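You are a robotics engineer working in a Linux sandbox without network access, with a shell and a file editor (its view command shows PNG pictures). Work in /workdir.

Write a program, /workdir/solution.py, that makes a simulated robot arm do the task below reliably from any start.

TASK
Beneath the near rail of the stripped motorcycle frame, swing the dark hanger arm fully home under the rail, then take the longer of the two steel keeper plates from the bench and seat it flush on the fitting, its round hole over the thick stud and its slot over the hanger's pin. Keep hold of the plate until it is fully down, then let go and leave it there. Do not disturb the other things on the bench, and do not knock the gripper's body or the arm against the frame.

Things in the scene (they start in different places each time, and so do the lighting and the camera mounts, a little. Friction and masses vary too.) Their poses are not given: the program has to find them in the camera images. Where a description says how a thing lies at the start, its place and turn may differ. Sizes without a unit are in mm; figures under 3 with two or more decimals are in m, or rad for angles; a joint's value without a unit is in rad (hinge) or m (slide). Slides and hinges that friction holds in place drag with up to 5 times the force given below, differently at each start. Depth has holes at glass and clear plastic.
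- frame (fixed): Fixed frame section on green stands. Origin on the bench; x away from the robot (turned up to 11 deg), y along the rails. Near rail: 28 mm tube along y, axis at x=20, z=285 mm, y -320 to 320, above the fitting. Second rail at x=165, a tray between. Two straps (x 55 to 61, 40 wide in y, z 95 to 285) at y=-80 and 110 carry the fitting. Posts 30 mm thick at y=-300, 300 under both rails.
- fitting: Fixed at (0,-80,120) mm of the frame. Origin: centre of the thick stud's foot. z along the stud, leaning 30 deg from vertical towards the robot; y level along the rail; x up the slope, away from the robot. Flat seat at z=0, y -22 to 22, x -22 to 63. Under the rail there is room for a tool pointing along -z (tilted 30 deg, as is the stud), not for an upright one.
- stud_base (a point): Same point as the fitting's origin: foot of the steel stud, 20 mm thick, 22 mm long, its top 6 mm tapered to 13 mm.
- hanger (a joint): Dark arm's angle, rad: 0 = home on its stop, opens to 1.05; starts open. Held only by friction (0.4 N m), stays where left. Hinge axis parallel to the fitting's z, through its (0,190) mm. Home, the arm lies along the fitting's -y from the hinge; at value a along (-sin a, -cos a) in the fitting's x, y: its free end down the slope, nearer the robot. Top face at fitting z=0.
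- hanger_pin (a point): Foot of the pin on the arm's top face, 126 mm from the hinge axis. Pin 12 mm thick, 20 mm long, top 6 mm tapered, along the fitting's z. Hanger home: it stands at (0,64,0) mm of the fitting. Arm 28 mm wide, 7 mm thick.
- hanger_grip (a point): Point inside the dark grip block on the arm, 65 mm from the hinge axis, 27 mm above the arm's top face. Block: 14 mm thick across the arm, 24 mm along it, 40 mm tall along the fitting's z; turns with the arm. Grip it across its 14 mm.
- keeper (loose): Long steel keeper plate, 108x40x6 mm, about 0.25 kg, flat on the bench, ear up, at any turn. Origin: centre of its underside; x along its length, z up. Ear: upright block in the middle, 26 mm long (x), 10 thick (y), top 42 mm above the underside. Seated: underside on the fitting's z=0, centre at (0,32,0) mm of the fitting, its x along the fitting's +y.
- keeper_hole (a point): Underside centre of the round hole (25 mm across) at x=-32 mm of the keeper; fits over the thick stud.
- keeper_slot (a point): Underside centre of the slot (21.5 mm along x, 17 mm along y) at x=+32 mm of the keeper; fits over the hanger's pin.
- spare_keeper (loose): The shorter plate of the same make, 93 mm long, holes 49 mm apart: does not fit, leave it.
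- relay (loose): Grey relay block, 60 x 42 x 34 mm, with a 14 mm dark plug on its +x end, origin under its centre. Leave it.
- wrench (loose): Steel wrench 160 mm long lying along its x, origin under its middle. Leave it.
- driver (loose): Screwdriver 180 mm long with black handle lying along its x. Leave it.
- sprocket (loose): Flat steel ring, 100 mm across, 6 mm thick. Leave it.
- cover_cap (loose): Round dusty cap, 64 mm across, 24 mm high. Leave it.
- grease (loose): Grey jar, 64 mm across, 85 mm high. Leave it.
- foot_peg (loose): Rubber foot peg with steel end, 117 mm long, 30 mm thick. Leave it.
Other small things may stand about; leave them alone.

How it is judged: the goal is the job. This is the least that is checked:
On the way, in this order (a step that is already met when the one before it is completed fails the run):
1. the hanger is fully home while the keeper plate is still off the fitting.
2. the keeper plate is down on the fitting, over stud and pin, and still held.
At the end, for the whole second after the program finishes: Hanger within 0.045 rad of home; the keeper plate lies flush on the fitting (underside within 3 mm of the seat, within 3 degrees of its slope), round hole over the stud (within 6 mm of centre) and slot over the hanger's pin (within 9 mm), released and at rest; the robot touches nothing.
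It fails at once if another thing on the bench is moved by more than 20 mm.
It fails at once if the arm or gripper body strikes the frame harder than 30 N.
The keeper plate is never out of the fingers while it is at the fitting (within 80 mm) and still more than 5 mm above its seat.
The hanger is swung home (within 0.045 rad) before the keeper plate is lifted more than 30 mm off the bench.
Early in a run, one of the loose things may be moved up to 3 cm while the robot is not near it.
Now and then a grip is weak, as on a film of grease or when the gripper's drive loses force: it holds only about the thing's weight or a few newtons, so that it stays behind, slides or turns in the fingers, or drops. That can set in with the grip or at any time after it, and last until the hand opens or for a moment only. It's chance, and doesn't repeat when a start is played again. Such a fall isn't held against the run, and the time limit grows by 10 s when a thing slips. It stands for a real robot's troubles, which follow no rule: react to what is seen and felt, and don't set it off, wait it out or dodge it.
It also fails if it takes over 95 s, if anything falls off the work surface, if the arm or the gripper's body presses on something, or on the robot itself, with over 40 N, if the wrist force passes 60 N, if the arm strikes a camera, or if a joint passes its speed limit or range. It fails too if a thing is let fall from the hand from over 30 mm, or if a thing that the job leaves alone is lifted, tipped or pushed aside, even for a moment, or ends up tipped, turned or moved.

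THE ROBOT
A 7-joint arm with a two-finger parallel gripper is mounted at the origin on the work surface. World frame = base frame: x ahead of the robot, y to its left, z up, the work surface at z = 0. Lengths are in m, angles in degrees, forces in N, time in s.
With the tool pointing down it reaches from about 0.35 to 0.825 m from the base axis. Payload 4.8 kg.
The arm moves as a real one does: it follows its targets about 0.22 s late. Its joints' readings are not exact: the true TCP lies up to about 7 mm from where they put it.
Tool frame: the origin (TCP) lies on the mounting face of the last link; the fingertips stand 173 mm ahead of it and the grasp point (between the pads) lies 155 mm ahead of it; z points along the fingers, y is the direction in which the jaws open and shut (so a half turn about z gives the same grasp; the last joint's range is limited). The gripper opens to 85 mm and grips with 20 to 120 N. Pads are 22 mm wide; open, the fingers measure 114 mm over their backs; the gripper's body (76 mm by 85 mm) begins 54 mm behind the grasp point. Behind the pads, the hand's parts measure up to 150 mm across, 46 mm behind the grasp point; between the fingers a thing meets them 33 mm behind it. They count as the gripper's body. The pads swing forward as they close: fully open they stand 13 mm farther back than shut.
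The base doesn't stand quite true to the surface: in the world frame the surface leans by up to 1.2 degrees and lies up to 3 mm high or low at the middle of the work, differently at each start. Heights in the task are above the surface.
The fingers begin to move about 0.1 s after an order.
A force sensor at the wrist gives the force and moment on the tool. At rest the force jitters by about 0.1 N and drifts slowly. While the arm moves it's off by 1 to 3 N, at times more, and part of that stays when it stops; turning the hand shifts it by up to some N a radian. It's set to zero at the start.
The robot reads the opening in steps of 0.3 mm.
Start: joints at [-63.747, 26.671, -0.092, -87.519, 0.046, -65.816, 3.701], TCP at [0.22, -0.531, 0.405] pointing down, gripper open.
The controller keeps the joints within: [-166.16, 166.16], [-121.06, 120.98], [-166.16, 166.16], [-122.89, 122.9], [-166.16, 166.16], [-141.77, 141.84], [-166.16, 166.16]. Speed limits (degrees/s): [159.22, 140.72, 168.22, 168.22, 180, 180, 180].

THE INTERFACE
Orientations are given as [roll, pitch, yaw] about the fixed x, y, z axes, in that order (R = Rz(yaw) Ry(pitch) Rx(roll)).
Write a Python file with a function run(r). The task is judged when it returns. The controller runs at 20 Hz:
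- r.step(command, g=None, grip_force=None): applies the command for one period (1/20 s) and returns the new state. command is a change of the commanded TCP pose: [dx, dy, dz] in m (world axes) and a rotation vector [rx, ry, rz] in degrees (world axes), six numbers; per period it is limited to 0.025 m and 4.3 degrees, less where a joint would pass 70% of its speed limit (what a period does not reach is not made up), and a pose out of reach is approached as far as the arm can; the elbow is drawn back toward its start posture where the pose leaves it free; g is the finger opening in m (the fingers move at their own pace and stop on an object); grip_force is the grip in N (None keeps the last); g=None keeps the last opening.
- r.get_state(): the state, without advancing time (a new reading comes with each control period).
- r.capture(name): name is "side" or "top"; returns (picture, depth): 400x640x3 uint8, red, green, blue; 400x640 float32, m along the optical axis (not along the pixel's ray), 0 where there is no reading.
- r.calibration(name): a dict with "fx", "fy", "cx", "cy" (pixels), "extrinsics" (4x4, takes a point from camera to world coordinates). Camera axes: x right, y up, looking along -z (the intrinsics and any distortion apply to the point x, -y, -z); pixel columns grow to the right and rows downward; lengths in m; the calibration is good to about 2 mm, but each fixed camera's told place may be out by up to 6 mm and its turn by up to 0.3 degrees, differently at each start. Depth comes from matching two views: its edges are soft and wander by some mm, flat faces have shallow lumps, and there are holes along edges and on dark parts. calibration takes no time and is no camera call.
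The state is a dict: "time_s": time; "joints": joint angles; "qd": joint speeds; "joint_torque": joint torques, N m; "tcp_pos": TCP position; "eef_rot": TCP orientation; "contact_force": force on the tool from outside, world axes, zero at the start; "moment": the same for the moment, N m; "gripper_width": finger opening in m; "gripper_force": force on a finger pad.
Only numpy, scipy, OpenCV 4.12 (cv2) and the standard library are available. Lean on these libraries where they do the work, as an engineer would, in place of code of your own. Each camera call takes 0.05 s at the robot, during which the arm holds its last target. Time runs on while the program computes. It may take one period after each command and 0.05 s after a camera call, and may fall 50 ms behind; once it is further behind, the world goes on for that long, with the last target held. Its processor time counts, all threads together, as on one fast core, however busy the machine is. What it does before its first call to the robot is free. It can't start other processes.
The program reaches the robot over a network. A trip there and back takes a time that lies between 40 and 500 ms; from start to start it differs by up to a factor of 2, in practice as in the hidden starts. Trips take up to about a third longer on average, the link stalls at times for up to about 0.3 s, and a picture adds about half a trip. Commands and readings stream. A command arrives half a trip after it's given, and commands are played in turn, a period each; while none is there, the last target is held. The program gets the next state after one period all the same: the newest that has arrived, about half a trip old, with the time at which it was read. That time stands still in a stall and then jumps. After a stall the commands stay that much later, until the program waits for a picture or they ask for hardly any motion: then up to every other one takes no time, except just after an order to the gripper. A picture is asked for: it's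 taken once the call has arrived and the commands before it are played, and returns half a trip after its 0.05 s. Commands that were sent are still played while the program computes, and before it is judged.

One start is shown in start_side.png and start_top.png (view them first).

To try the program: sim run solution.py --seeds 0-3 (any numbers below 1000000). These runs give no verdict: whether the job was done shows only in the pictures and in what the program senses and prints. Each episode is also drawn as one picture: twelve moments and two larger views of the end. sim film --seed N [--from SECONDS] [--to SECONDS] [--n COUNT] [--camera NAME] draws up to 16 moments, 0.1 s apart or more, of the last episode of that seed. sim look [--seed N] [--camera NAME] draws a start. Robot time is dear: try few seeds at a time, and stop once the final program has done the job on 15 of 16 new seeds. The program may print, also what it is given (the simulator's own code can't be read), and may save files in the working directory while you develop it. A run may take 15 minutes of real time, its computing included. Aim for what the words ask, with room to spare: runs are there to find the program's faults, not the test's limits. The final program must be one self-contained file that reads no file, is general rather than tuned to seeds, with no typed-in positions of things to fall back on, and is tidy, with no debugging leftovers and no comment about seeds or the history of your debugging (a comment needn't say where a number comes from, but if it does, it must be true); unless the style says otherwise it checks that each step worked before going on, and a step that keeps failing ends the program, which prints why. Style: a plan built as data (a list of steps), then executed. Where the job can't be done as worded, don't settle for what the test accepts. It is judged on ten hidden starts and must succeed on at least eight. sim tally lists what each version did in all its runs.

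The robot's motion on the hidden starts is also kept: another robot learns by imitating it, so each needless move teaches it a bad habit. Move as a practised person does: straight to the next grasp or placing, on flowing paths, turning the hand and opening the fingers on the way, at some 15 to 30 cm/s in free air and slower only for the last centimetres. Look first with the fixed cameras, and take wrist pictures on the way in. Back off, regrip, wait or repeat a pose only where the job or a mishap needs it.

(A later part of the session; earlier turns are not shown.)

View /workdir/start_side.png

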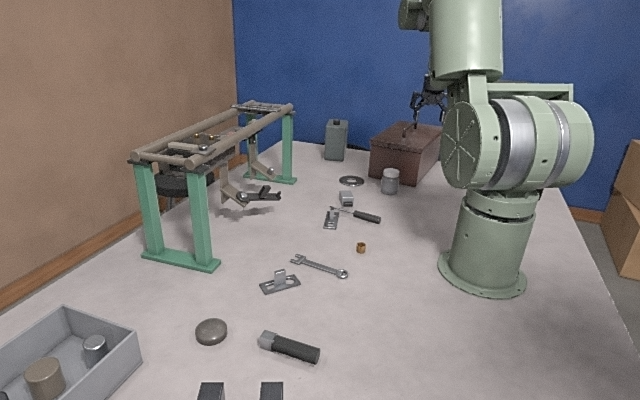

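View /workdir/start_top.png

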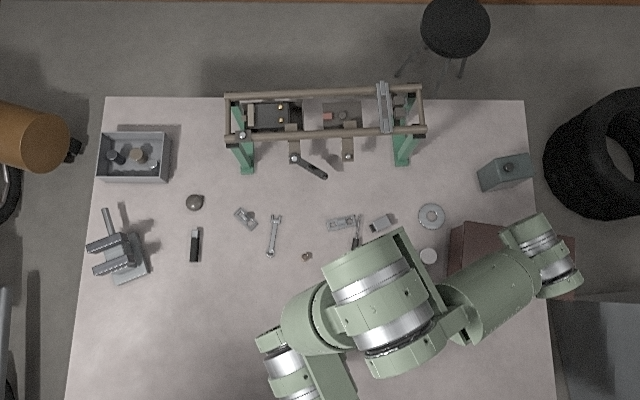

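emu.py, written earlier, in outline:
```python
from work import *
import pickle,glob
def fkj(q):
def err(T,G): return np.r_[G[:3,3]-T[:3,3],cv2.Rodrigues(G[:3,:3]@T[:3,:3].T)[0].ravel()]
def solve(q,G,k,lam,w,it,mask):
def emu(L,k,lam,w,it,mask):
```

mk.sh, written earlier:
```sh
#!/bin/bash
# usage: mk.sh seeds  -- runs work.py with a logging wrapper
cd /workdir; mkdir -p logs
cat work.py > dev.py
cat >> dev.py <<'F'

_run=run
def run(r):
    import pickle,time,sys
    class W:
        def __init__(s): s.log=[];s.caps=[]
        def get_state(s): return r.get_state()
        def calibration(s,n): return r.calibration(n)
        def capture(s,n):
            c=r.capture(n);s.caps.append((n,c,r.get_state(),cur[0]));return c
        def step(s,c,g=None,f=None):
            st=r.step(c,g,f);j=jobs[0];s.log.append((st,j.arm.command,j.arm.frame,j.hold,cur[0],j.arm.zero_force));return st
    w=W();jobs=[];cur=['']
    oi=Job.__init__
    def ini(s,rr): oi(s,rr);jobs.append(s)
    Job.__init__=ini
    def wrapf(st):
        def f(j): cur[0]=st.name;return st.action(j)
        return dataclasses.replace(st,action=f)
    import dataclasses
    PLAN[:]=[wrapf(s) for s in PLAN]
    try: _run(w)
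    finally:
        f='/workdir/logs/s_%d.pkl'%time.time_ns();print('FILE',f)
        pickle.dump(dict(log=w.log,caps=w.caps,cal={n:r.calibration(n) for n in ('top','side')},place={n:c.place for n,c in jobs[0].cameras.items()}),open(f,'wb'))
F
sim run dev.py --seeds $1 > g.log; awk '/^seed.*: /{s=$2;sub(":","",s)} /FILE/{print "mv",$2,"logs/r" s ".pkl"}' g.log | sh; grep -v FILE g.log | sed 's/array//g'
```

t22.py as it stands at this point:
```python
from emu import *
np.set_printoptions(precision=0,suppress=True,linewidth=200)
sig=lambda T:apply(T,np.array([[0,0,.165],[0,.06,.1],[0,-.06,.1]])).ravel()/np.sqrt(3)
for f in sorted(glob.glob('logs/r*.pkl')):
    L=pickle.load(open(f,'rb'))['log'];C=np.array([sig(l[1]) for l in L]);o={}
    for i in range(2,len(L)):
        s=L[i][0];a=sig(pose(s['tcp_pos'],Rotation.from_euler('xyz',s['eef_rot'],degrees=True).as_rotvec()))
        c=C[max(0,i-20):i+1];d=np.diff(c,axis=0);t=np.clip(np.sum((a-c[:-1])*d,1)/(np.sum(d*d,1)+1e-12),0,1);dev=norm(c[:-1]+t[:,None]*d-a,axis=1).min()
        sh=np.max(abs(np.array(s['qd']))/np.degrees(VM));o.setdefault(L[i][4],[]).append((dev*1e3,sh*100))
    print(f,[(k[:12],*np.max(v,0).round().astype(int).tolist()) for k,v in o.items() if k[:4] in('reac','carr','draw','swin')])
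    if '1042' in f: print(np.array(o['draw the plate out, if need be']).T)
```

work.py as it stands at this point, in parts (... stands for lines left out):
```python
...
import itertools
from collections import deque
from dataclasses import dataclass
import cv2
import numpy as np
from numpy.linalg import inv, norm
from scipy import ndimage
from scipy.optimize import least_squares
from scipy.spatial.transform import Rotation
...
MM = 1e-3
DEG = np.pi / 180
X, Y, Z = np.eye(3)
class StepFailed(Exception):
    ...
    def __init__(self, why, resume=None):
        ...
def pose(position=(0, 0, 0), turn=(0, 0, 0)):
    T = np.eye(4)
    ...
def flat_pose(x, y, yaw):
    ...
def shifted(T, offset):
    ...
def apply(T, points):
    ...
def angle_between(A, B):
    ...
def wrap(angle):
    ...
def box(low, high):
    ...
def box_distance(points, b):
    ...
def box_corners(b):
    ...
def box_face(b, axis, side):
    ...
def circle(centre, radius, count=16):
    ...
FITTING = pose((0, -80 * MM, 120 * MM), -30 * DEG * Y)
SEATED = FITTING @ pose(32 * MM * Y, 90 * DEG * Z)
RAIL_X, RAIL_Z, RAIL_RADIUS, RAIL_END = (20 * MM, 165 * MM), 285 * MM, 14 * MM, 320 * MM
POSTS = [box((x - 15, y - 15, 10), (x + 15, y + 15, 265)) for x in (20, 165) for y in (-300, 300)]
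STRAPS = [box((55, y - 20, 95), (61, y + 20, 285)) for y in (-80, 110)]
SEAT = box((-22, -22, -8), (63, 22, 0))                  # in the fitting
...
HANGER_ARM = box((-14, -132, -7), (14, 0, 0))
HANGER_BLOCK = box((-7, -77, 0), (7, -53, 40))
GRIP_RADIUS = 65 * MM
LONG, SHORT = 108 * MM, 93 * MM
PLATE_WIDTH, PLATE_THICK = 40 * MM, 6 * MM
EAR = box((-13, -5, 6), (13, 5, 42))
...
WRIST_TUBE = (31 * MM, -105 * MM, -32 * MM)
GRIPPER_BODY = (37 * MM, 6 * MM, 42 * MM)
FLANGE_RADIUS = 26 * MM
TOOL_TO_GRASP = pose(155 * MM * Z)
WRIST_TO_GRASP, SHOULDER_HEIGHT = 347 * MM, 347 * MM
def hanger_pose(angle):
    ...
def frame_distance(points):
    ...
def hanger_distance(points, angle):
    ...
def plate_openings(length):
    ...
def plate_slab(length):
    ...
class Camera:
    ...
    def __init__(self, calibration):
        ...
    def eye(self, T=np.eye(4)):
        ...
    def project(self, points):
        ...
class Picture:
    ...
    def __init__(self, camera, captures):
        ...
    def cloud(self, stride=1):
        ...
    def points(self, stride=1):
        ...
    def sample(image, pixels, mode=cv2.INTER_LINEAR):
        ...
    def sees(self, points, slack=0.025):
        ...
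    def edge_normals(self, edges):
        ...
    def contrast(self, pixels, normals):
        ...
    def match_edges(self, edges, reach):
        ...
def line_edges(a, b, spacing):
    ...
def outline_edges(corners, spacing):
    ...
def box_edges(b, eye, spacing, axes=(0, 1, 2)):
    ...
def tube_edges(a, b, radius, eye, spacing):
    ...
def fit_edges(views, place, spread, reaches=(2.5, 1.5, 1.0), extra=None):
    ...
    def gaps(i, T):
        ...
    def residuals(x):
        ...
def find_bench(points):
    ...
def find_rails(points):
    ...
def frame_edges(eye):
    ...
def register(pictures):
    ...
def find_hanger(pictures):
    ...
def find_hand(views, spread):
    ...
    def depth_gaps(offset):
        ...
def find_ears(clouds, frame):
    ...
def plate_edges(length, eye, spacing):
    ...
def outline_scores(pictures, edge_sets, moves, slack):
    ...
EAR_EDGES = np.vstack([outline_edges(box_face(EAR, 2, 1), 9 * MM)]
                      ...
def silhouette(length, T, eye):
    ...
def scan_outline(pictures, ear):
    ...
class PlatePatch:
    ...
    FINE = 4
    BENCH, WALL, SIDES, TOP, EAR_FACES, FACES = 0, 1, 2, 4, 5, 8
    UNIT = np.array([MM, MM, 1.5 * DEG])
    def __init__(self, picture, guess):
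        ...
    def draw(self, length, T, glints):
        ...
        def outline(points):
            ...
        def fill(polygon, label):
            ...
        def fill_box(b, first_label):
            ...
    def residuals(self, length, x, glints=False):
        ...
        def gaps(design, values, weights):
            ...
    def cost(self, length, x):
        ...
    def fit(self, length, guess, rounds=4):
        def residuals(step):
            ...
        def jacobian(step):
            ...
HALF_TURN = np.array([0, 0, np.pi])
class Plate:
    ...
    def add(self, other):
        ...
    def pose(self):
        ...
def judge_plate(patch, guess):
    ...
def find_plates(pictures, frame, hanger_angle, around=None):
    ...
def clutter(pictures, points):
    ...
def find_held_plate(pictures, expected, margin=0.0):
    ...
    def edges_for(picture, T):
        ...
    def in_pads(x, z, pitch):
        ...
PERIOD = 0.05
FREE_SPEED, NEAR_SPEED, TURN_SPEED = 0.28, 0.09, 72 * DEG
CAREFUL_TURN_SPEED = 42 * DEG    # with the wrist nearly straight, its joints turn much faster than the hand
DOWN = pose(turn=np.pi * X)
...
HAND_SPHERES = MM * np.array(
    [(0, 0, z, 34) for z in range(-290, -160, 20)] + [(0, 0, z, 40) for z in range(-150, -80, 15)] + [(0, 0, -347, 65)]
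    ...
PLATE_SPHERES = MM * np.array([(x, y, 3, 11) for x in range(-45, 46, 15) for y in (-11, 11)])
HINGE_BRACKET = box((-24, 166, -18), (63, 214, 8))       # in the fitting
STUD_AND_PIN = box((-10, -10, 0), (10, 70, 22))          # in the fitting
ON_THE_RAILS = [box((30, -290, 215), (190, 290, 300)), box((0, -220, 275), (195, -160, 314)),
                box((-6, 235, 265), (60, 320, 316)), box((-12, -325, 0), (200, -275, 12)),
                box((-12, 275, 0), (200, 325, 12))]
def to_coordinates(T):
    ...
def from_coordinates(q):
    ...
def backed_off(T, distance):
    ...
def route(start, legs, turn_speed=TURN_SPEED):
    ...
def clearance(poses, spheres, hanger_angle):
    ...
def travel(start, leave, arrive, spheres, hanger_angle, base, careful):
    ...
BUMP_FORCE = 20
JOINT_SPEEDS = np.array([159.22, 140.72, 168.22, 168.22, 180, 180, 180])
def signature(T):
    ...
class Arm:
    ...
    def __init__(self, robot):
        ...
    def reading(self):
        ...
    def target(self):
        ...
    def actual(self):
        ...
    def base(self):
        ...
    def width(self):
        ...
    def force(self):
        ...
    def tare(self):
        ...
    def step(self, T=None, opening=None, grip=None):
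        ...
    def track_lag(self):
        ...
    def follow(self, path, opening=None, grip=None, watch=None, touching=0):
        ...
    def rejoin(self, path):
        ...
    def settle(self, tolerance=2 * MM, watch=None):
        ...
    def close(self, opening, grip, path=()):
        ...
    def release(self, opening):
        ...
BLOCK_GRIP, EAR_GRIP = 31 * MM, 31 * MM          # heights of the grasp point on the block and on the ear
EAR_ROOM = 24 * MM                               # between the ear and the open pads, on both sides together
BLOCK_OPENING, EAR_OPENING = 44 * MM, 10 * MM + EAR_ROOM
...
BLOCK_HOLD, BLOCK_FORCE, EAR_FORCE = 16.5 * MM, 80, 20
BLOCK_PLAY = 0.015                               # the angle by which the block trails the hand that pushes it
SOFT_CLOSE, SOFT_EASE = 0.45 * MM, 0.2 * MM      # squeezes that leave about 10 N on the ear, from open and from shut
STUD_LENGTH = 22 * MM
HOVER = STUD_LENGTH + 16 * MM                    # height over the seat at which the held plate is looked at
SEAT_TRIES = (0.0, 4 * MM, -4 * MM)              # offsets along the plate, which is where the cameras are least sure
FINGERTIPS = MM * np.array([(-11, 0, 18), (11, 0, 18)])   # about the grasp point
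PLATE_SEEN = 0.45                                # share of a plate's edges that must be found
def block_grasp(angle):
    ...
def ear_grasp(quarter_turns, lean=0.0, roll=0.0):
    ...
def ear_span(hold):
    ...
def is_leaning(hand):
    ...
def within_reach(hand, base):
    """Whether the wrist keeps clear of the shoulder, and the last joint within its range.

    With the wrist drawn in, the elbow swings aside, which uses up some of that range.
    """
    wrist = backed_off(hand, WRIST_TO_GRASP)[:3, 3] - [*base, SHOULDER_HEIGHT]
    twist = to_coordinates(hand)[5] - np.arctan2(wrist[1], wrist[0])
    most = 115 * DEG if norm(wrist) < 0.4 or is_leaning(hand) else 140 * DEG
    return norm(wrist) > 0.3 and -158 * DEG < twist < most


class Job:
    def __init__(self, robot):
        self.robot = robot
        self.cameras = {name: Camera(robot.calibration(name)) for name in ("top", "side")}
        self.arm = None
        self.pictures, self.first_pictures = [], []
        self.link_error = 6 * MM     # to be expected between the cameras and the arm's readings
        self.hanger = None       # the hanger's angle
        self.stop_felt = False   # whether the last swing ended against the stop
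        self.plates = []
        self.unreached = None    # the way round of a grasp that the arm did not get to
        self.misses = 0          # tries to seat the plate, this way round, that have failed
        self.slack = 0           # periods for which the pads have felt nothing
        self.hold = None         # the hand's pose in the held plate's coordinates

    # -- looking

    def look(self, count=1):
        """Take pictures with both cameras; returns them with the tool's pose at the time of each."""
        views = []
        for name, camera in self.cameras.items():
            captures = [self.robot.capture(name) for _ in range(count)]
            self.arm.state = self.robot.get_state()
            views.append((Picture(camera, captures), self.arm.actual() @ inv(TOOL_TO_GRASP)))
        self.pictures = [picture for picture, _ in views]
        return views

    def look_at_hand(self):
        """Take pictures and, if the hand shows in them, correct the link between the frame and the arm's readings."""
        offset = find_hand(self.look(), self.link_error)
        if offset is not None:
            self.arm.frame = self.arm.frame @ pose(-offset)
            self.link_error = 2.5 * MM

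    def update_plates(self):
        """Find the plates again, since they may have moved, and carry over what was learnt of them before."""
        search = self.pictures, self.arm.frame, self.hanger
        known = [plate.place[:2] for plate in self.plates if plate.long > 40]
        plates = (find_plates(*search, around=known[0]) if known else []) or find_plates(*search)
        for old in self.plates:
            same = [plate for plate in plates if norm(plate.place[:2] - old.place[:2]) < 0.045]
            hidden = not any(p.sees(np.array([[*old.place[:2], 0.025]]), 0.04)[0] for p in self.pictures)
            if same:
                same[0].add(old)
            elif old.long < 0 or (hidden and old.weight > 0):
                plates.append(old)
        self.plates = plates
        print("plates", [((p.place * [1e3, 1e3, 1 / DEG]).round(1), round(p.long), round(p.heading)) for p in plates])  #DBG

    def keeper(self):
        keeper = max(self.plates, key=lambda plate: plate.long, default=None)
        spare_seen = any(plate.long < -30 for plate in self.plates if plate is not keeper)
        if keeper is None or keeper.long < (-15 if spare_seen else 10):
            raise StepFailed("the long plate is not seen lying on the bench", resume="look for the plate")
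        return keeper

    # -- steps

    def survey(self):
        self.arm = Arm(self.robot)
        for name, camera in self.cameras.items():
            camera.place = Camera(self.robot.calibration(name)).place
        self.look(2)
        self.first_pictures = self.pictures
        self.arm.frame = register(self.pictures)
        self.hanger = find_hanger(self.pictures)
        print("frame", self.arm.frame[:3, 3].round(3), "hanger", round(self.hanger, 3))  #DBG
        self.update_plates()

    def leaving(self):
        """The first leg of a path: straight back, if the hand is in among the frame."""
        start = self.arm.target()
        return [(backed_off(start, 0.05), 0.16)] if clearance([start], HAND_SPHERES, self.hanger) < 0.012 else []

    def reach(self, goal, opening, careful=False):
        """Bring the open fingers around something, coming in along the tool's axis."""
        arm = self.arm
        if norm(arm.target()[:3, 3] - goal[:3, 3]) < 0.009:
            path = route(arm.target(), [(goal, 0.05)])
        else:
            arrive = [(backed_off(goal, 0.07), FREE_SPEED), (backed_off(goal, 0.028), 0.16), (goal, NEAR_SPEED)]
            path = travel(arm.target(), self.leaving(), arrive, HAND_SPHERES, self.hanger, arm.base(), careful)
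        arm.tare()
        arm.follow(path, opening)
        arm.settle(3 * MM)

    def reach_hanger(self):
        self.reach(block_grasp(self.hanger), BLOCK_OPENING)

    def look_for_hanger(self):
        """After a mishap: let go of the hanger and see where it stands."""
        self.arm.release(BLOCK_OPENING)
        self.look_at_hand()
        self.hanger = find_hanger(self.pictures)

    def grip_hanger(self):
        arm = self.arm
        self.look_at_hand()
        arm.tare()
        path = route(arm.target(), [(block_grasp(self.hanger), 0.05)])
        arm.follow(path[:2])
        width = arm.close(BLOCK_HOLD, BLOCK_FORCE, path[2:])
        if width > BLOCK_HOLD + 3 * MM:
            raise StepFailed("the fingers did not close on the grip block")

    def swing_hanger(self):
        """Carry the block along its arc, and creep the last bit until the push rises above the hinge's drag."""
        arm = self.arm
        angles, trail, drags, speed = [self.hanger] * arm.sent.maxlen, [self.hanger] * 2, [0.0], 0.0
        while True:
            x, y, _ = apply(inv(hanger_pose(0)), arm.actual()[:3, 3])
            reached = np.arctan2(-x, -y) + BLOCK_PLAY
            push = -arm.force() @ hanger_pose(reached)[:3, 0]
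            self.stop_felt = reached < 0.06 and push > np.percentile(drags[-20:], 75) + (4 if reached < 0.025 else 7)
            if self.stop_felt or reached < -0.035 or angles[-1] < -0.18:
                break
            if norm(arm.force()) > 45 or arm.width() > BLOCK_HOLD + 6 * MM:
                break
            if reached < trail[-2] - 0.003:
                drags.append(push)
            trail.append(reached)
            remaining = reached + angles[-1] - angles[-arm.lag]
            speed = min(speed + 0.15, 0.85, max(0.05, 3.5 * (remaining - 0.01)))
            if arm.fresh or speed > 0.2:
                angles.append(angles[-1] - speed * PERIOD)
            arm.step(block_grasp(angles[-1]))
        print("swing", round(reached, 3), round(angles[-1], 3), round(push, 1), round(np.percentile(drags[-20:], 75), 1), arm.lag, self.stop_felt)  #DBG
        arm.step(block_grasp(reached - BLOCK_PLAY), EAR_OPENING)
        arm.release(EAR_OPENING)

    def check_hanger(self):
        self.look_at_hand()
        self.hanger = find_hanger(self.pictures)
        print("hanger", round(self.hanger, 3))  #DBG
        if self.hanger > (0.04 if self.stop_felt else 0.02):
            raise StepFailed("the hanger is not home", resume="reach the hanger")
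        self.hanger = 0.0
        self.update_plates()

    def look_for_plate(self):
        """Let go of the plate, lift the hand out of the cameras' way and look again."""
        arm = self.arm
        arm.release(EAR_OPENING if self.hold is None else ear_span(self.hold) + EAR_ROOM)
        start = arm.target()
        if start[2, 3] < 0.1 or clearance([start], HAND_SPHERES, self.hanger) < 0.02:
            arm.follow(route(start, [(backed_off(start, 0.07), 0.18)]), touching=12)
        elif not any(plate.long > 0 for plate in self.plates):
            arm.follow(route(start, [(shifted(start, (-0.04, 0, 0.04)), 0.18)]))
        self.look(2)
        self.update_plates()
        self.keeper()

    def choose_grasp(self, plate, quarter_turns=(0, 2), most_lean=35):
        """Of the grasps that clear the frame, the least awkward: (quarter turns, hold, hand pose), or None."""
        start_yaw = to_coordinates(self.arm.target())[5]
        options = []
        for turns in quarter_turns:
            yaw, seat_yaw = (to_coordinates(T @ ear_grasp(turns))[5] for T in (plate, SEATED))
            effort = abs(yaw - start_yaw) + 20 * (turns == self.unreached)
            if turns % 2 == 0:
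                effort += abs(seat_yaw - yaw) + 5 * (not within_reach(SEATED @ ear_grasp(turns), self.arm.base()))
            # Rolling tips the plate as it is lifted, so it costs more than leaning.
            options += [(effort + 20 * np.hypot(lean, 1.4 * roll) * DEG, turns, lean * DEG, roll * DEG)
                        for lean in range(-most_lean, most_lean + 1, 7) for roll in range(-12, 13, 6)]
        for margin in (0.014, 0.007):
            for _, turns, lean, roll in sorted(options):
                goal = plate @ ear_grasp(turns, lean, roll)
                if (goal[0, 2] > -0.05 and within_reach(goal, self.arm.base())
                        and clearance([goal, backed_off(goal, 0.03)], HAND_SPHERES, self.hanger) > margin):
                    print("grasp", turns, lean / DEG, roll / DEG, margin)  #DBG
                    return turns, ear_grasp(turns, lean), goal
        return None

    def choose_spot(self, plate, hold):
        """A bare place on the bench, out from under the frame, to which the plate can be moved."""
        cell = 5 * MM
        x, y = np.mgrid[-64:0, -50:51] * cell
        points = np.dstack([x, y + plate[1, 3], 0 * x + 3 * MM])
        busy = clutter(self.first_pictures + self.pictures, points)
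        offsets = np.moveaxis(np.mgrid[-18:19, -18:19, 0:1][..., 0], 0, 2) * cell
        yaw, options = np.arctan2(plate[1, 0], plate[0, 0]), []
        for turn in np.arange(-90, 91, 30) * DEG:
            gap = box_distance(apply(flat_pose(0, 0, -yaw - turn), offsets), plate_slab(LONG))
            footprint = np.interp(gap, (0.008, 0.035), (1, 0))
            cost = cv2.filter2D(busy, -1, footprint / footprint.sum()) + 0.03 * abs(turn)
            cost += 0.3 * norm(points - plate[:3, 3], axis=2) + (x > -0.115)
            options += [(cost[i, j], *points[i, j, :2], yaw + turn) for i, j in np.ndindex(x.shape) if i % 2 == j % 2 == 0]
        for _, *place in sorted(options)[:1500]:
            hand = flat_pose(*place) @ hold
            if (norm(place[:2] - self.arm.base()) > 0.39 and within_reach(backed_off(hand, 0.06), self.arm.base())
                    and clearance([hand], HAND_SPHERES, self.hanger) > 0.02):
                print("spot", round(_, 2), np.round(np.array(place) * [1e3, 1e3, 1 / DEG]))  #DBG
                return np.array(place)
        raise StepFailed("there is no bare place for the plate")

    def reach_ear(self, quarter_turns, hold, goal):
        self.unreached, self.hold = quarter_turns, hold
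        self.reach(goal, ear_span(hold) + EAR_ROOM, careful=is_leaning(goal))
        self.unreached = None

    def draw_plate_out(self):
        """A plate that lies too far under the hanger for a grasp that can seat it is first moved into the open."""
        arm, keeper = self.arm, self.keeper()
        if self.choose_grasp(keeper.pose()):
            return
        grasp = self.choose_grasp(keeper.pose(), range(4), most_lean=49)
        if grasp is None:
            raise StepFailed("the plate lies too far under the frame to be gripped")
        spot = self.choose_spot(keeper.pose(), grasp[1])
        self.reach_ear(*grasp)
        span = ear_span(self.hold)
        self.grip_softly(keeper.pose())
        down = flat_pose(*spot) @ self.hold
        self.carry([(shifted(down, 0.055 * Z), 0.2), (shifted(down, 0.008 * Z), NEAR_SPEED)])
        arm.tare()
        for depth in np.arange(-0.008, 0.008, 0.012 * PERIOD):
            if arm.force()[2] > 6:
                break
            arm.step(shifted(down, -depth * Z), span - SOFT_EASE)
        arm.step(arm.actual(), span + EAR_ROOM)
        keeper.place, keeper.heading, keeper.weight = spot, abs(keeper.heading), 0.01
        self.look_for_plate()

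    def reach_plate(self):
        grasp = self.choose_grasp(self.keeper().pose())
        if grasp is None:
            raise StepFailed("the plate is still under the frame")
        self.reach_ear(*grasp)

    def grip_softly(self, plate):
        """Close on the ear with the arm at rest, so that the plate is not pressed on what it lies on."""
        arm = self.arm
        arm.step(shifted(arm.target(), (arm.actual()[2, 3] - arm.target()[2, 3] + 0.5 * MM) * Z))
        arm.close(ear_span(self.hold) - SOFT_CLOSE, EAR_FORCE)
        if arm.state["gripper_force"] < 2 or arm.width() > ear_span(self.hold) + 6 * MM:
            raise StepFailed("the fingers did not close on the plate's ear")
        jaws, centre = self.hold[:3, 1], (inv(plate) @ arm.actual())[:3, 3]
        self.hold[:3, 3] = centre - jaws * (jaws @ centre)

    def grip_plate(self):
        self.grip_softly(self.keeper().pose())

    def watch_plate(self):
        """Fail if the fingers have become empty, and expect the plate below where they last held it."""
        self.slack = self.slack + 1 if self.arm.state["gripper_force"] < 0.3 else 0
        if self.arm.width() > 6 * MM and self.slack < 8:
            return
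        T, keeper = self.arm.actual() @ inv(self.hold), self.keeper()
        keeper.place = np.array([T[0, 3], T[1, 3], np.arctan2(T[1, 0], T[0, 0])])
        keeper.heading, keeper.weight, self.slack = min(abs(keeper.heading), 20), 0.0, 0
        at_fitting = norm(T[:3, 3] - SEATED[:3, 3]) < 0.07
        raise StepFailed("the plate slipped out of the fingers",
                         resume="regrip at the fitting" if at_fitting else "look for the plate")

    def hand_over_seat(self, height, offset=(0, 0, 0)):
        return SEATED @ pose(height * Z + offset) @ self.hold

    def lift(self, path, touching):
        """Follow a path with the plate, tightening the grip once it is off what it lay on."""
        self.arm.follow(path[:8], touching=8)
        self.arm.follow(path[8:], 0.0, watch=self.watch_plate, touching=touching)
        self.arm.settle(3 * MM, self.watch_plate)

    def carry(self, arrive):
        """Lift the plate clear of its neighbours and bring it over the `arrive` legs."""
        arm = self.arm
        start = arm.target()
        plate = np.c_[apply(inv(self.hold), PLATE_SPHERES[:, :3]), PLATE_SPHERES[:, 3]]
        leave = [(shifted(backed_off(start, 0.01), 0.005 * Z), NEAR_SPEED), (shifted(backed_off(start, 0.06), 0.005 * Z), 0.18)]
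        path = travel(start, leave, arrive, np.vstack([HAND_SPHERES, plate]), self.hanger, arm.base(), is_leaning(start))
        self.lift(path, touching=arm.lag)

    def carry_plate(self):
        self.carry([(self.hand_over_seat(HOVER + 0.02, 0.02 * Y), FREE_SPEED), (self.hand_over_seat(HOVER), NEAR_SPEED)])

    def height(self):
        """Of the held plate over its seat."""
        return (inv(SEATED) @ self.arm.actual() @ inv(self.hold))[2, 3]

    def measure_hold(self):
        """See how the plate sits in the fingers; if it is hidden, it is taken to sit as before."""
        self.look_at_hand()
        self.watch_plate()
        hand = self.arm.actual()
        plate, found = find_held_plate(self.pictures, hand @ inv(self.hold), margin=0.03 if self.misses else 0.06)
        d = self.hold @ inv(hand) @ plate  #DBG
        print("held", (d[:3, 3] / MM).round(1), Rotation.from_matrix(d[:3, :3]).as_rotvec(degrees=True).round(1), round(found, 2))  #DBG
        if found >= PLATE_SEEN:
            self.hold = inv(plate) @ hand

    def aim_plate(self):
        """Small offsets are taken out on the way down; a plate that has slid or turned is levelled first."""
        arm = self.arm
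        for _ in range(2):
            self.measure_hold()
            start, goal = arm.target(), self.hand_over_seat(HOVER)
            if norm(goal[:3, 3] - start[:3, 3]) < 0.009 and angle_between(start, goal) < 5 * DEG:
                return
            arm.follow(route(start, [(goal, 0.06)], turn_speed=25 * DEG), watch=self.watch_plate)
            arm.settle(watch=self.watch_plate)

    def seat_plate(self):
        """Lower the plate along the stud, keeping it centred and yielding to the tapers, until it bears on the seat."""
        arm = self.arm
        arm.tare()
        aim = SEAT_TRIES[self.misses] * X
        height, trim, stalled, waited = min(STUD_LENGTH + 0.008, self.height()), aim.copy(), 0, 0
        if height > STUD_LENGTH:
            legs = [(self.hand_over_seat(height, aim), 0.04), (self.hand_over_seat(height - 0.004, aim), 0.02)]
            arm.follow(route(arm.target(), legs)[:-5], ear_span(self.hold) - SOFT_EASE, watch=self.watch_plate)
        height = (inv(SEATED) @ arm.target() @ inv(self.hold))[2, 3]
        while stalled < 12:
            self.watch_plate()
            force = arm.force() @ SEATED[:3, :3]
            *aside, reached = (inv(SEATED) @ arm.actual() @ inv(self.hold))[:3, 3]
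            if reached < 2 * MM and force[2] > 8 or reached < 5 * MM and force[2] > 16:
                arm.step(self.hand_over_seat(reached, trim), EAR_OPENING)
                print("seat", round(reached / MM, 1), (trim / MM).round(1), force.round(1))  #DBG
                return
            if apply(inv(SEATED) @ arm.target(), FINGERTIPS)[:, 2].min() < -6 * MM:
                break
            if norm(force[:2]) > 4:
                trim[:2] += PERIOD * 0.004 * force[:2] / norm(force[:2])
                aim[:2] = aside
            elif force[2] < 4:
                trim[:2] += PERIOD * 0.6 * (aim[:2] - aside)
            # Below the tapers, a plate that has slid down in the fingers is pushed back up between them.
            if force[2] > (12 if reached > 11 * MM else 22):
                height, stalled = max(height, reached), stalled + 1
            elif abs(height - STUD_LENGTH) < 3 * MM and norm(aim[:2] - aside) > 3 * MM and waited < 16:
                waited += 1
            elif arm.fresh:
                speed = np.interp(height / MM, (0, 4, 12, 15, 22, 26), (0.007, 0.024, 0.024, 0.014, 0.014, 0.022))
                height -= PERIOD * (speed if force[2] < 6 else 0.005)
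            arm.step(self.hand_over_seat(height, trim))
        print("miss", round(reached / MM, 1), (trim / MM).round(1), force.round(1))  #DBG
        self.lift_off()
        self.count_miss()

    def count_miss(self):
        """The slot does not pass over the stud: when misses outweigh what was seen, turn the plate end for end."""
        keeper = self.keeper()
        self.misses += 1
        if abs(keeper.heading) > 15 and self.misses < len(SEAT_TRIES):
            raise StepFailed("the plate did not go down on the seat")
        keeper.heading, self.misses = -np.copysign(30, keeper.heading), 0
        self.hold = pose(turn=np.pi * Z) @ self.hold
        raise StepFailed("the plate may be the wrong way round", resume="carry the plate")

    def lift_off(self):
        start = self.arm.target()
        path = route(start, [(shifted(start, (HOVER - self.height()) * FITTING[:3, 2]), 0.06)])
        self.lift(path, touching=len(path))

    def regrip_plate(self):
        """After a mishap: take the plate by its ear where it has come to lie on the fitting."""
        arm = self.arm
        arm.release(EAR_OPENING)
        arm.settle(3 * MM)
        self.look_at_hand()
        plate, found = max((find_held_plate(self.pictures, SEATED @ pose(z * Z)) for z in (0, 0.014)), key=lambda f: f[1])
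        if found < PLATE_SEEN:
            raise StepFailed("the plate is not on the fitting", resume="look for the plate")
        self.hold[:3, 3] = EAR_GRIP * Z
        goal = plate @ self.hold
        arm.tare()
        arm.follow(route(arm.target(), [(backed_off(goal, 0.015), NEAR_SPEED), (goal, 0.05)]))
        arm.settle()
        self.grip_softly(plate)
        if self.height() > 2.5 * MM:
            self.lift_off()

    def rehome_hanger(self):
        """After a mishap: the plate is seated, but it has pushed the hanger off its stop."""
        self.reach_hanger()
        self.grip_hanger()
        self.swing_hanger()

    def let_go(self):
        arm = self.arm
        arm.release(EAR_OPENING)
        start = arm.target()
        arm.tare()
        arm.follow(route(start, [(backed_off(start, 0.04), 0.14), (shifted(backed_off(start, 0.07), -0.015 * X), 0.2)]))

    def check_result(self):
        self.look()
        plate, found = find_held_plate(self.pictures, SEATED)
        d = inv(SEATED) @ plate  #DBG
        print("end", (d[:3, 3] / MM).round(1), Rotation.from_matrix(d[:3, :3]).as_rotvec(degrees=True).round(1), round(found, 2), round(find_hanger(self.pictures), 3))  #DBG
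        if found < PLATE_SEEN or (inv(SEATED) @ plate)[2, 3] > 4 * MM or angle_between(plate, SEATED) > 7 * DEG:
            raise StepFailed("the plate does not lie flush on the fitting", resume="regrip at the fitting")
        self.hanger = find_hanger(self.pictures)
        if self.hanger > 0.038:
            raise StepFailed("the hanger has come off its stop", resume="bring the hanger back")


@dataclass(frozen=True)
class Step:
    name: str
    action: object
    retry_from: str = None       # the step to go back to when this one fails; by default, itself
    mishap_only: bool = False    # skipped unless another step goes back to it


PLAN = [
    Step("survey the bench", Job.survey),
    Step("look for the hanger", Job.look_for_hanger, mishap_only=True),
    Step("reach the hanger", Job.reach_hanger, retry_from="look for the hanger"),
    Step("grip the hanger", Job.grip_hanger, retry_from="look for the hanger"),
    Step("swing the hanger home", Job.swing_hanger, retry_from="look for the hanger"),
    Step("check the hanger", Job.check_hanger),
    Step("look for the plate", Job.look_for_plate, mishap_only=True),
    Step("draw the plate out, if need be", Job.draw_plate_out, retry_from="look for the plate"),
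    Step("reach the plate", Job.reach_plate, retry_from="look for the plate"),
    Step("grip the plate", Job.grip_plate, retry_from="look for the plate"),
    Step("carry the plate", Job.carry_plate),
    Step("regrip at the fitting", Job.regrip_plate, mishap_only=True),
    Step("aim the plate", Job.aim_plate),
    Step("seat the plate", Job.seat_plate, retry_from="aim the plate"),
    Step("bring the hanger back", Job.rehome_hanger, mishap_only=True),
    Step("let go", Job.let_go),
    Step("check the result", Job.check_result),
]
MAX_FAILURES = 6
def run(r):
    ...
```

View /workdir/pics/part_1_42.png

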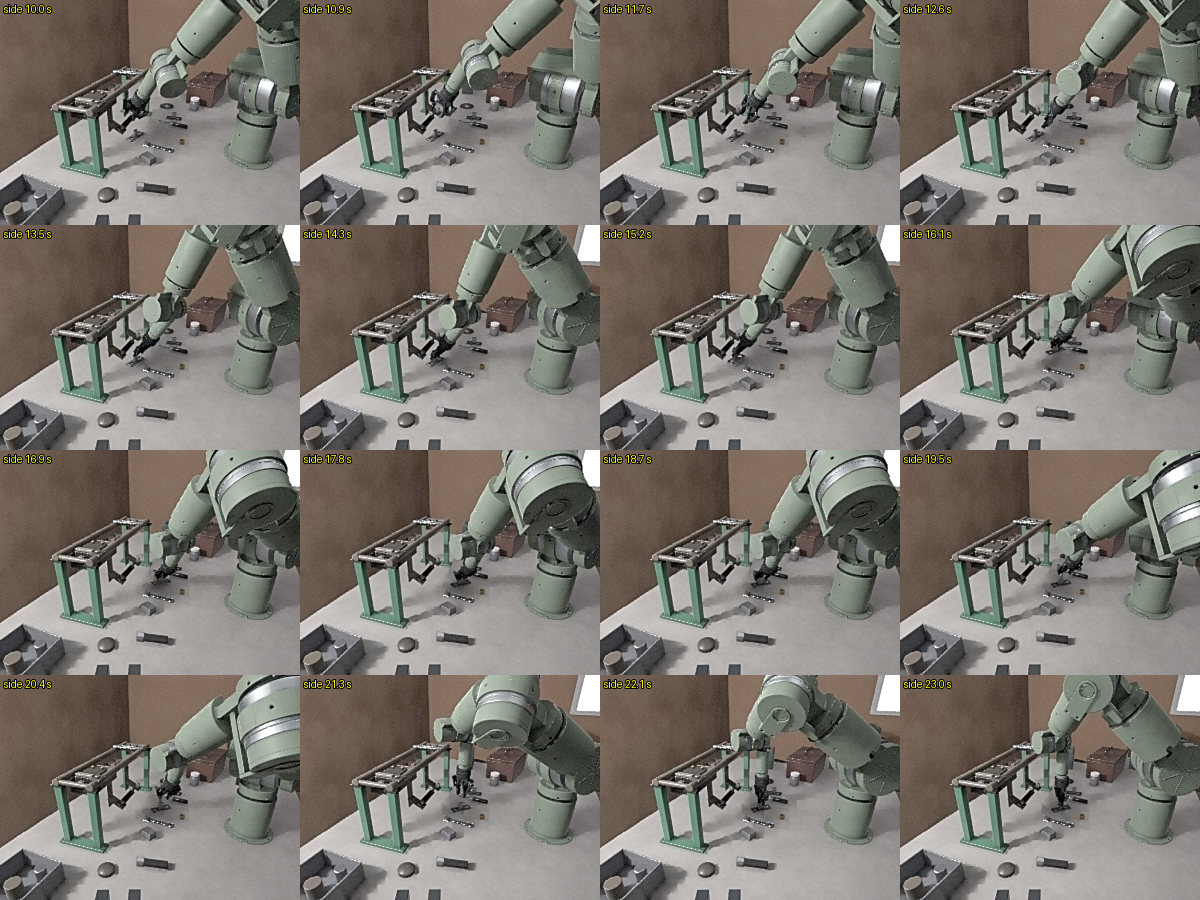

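```bash
cd /workdir && cat > t24.py <<'F'
from emu import *
np.set_printoptions(precision=2,suppress=True,linewidth=200)
def pts(q):
    T=np.eye(4);O=[]
    for (o,a),t in zip(LINKS,q): T=T@pose(o,a*t);O.append(T[:3,3])
    return np.vstack([np.linspace(a,b,8) for a,b in zip(O,O[1:])])
for f in sorted(glob.glob('logs/r*.pkl')):
    d=pickle.load(open(f,'rb'));P=np.vstack([pts(np.radians(l[0]['joints'])) for l in d['log'][::4]])
    print(f,[(np.array(c['extrinsics'])[:3,3],norm(P-np.array(c['extrinsics'])[:3,3],axis=1).min().round(2)) for c in d['cal'].values()],P[:,1].max().round(2))
F
python3 t24.py | sed 's/array//g;s/np.float64//g'
```

```text
logs/r1023.pkl [(([0.21, 0.01, 1.43]), (0.65)), (([0.12, 0.96, 0.6 ]), (0.73))] 0.24
logs/r1042.pkl [(([ 0.21, -0.01,  1.41]), (0.63)), (([0.12, 0.95, 0.63]), (0.72))] 0.25
logs/r12.pkl [(([0.2 , 0.01, 1.41]), (0.62)), (([0.11, 0.98, 0.6 ]), (0.69))] 0.31
logs/r14.pkl [(([ 0.22, -0.  ,  1.42]), (0.63)), (([0.13, 0.96, 0.59]), (0.86))] 0.11
logs/r20.pkl [(([0.21, 0.02, 1.42]), (0.64)), (([0.12, 0.95, 0.57]), (0.73))] 0.24
logs/r23.pkl [(([0.21, 0.01, 1.43]), (0.65)), (([0.12, 0.96, 0.6 ]), (0.73))] 0.24
logs/r29.pkl [(([0.23, 0.  , 1.4 ]), (0.62)), (([0.14, 0.96, 0.57]), (0.52))] 0.45
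logs/r30.pkl [(([ 0.19, -0.02,  1.4 ]), (0.6)), (([0.15, 0.98, 0.57]), (0.79))] 0.2
logs/r31.pkl [(([ 0.18, -0.01,  1.42]), (0.63)), (([0.11, 0.95, 0.62]), (0.78))] 0.18
logs/r32.pkl [(([ 0.21, -0.01,  1.41]), (0.62)), (([0.13, 0.95, 0.59]), (0.64))] 0.39
logs/r33.pkl [(([ 0.25, -0.01,  1.4 ]), (0.62)), (([0.14, 0.95, 0.6 ]), (0.79))] 0.17
logs/r34.pkl [(([ 0.22, -0.01,  1.43]), (0.64)), (([0.16, 0.95, 0.59]), (0.72))] 0.24
logs/r35.pkl [(([ 0.23, -0.03,  1.4 ]), (0.62)), (([0.14, 0.95, 0.61]), (0.85))] 0.11
logs/r36.pkl [(([0.25, 0.01, 1.42]), (0.64)), (([0.14, 0.95, 0.63]), (0.63))] 0.33
logs/r37.pkl [(([0.21, 0.03, 1.4 ]), (0.62)), (([0.14, 0.97, 0.58]), (0.73))] 0.25
logs/r40.pkl [(([0.24, 0.01, 1.42]), (0.63)), (([0.15, 0.96, 0.58]), (0.77))] 0.2
logs/r41.pkl [(([0.19, 0.01, 1.4 ]), (0.61)), (([0.12, 0.98, 0.57]), (0.78))] 0.21
logs/r42.pkl [(([ 0.21, -0.01,  1.41]), (0.63)), (([0.12, 0.95, 0.63]), (0.57))] 0.39
logs/r43.pkl [(([ 0.23, -0.01,  1.4 ]), (0.61)), (([0.12, 0.97, 0.61]), (0.82))] 0.16
logs/r6.pkl [(([ 0.26, -0.03,  1.42]), (0.64)), (([0.15, 0.95, 0.6 ]), (0.74))] 0.23
```

```bash
cd /workdir && sed -i 's|^cat work.py > dev.py|cat work.py $2 > dev.py|' mk.sh && cat > inj_flip.py <<'F'

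_ch=Job.check_hanger
def _c(j):
    _ch(j);k=j.keeper();k.heading=-np.sign(k.heading)*8
import dataclasses
PLAN[:]=[dataclasses.replace(s,action=_c) if s.name=="check the hanger" else s for s in PLAN]
F
cat > inj_drop.py <<'F'

_done=[]
def _a(j):
    if not _done:
        _done.append(1);j.aim_plate()
        for _ in range(12): j.arm.step(opening=.014)
        for _ in range(14): j.arm.step(opening=0);j.watch_plate()
    j.aim_plate()
import dataclasses
PLAN[:]=[dataclasses.replace(s,action=_a) if s.name=="aim the plate" else s for s in PLAN]
F
./mk.sh 44 inj_flip.py | grep -v 'drawn\|printed'; ./mk.sh 45 inj_drop.py | grep -v 'drawn\|printed'; ls -t pics | head -2
```

```text
seed 44: stopped at 47.77 s: the force at the wrist passed 60 N (47.77 s, 1.7 s of it while the program computed)
  peaks (forces smoothed over 0.04 s; joint_speed as a share of its limit): {'wrist_N': 70.29, 'joint_speed': 0.37}
    [0.00] survey the bench
    frame [ 0.688 -0.069  0.001] hanger 0.54
    plates [(([-155.6,   88.9,   45.9]), 119, 29), (([-174. ,  306.9,  132.4]), -215, 9)]
    [0.89] reach the hanger
    [4.55] grip the hanger
    hand [5.4 2.2 0.9] [0.   0.89] 89
    [5.62] swing the hanger home
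    swing 0.032 -0.059 21.9 14.0 8 True
    [7.82] check the hanger
    hand [1.1 0.8 0.4] [0.81 0.92] 75
    hanger 0.011
    plates [(([-158.4,  113.6,   47.2]), 206, 55), (([-174. ,  306.9,  132.4]), -215, 9)]
    [8.35] draw the plate out, if need be
    grasp 2 0.0 0.0 0.014
    [8.35] reach the plate
    grasp 2 0.0 0.0 0.014
    [10.85] grip the plate
    [11.35] carry the plate
    [14.70] aim the plate
    hand [-1.9 -0.9 -0.6] [0.   0.89] 94
    held [ 3.4 -0.7  0.4] [-0.  -0.1  0.2] 0.64
    [15.07] seat the plate
    miss 15.7 [3.3 2.  0. ] [ 9.3  7.5 22.2]
    seat the plate: the plate may be the wrong way round
    [18.63] carry the plate
    [24.48] aim the plate
    hand [ 1.  -1.3  1.5] [1.  0.9] 95
    held [ 5.5 -1.7 -0.2] [0.  0.  0.3] 0.83
    [25.07] seat the plate
    seat 1.1 [-0.2  0.1  0. ] [ 5.4 -0.9 15. ]
    [27.52] let go
    [28.68] check the result
    end [10.9 -0.  -4.1] [  0.1 -25.6   0. ] 0.67 0.011
    check the result: the plate does not lie flush on the fitting
    [29.05] regrip at the fitting
    hand [-0.  -0.2 -0.7] [0.   0.96] 98
    [31.77] aim the plate
    hand [ 0.5  0.3 -0. ] [0.   0.93] 89
    held [ 1.5  0.6 -0.4] [-0.   0.  -0.4] 0.74
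    aim the plate: the hand met something on its way
    [33.18] aim the plate
    hand [-0.7  1.2  0.5] [0.   0.96] 90
    held [ 4.8 -0.2 -0.1] [-0.  -0.  -0.1] 0.57
    aim the plate: the hand met something on its way
    [34.53] aim the plate
    hand [ 0.4 -0.1 -0. ] [0.   0.89] 89
    held [-1.1 -0.1 -0. ] [-0.  -0.   2.1] 0.77
    aim the plate: the hand met something on its way
    [35.92] aim the plate
    hand [-0.2 -0.4 -0. ] [0.   0.92] 89
    held [-0.5 -0.2 -0.1] [-0.  -0.  -0.1] 0.72
    aim the plate: the hand met something on its way
    [37.30] aim the plate
    hand [ 0.1 -0.5 -0. ] [0.   0.95] 89
    held [ 2.  -0.2  0. ] [-0.  -0.  -0.1] 0.82
    hand [ 0.1  0.2 -0.2] [0.   0.91] 92
    held [16.4 -0.3 -8.8] [  0.1 -25.2   0. ] 0.64
    [41.12] seat the plate
    seat 1.8 [-4.2 -0.   0. ] [-4.6 -1.1 10.7]
    [43.77] let go
    [44.92] check the result
    end [24.5  1.8 -4.7] [ -0.1 -24.9   0.2] 0.68 0.009
    check the result: the plate does not lie flush on the fitting
    [45.33] regrip at the fitting
    hand [ 0.1  1.8 -1.6] [0.61 0.83] 22
1 run
seed 45: ran (31.0 s, 1.35 s of it while the program computed)
  peaks (forces smoothed over 0.04 s; joint_speed as a share of its limit): {'wrist_N': 33.05, 'joint_speed': 0.5}
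    [0.00] survey the bench
    frame [0.631 0.094 0.003] hanger 0.704
    plates [(([-96.7, 342.6, 174.9]), -79, -22), (([-106.6,  133.9,  131.7]), 245, -34), (([-195.1,  -29.2,   79.7]), -272, 23)]
    [1.27] reach the hanger
    [5.17] grip the hanger
    hand [1.9 7.8 3.9] [0.81 0.85] 130
    [6.08] swing the hanger home
    swing 0.028 -0.055 23.7 16.7 8 True
    [9.03] check the hanger
    hand [ 1.2 -1.5 -1.4] [0.71 0.88] 128
    hanger 0.009
    plates [(([-127.1,  117.7,  131.4]), 418, -77), (([-96.7, 342.6, 174.9]), -79, -22), (([-195.1,  -29.2,   79.7]), -272, 23)]
    [9.56] draw the plate out, if need be
    grasp 2 0.0 0.0 0.014
    [9.56] reach the plate
    grasp 2 0.0 0.0 0.014
    [12.66] grip the plate
    [13.16] carry the plate
    [17.66] aim the plate
    hand [-0.5  1.6  0.1] [0.   0.96] 123
    held [ 4.5 -0.7  2.6] [0.  0.  0.2] 0.61
    aim the plate: the plate slipped out of the fingers
    [18.89] regrip at the fitting
    hand [ 0.5 -0.4  1.2] [0.   0.88] 123
    [22.62] aim the plate
    hand [ 0.1 -1.9 -0. ] [0.   0.89] 124
    held [ -1.   -1.9 -19.1] [ 0.1  1.9 -0.1] 0.83
    hand [0.1 1.  0.3] [0.   0.83] 129
    held [-0.6  0.2  0.9] [0.  0.  0.1] 0.66
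    [24.79] seat the plate
    seat -5.6 [ 0.3 -0.3  0. ] [ 0.2  2.2 18.4]
    [28.13] let go
    [29.28] check the result
    end [ 1.6  2.4 -0.2] [ 0.  -1.4  0.8] 0.72 -0.007
    The hanger is home and the plate is seated.
1 run
film_67_45.png
film_66_44.png
```

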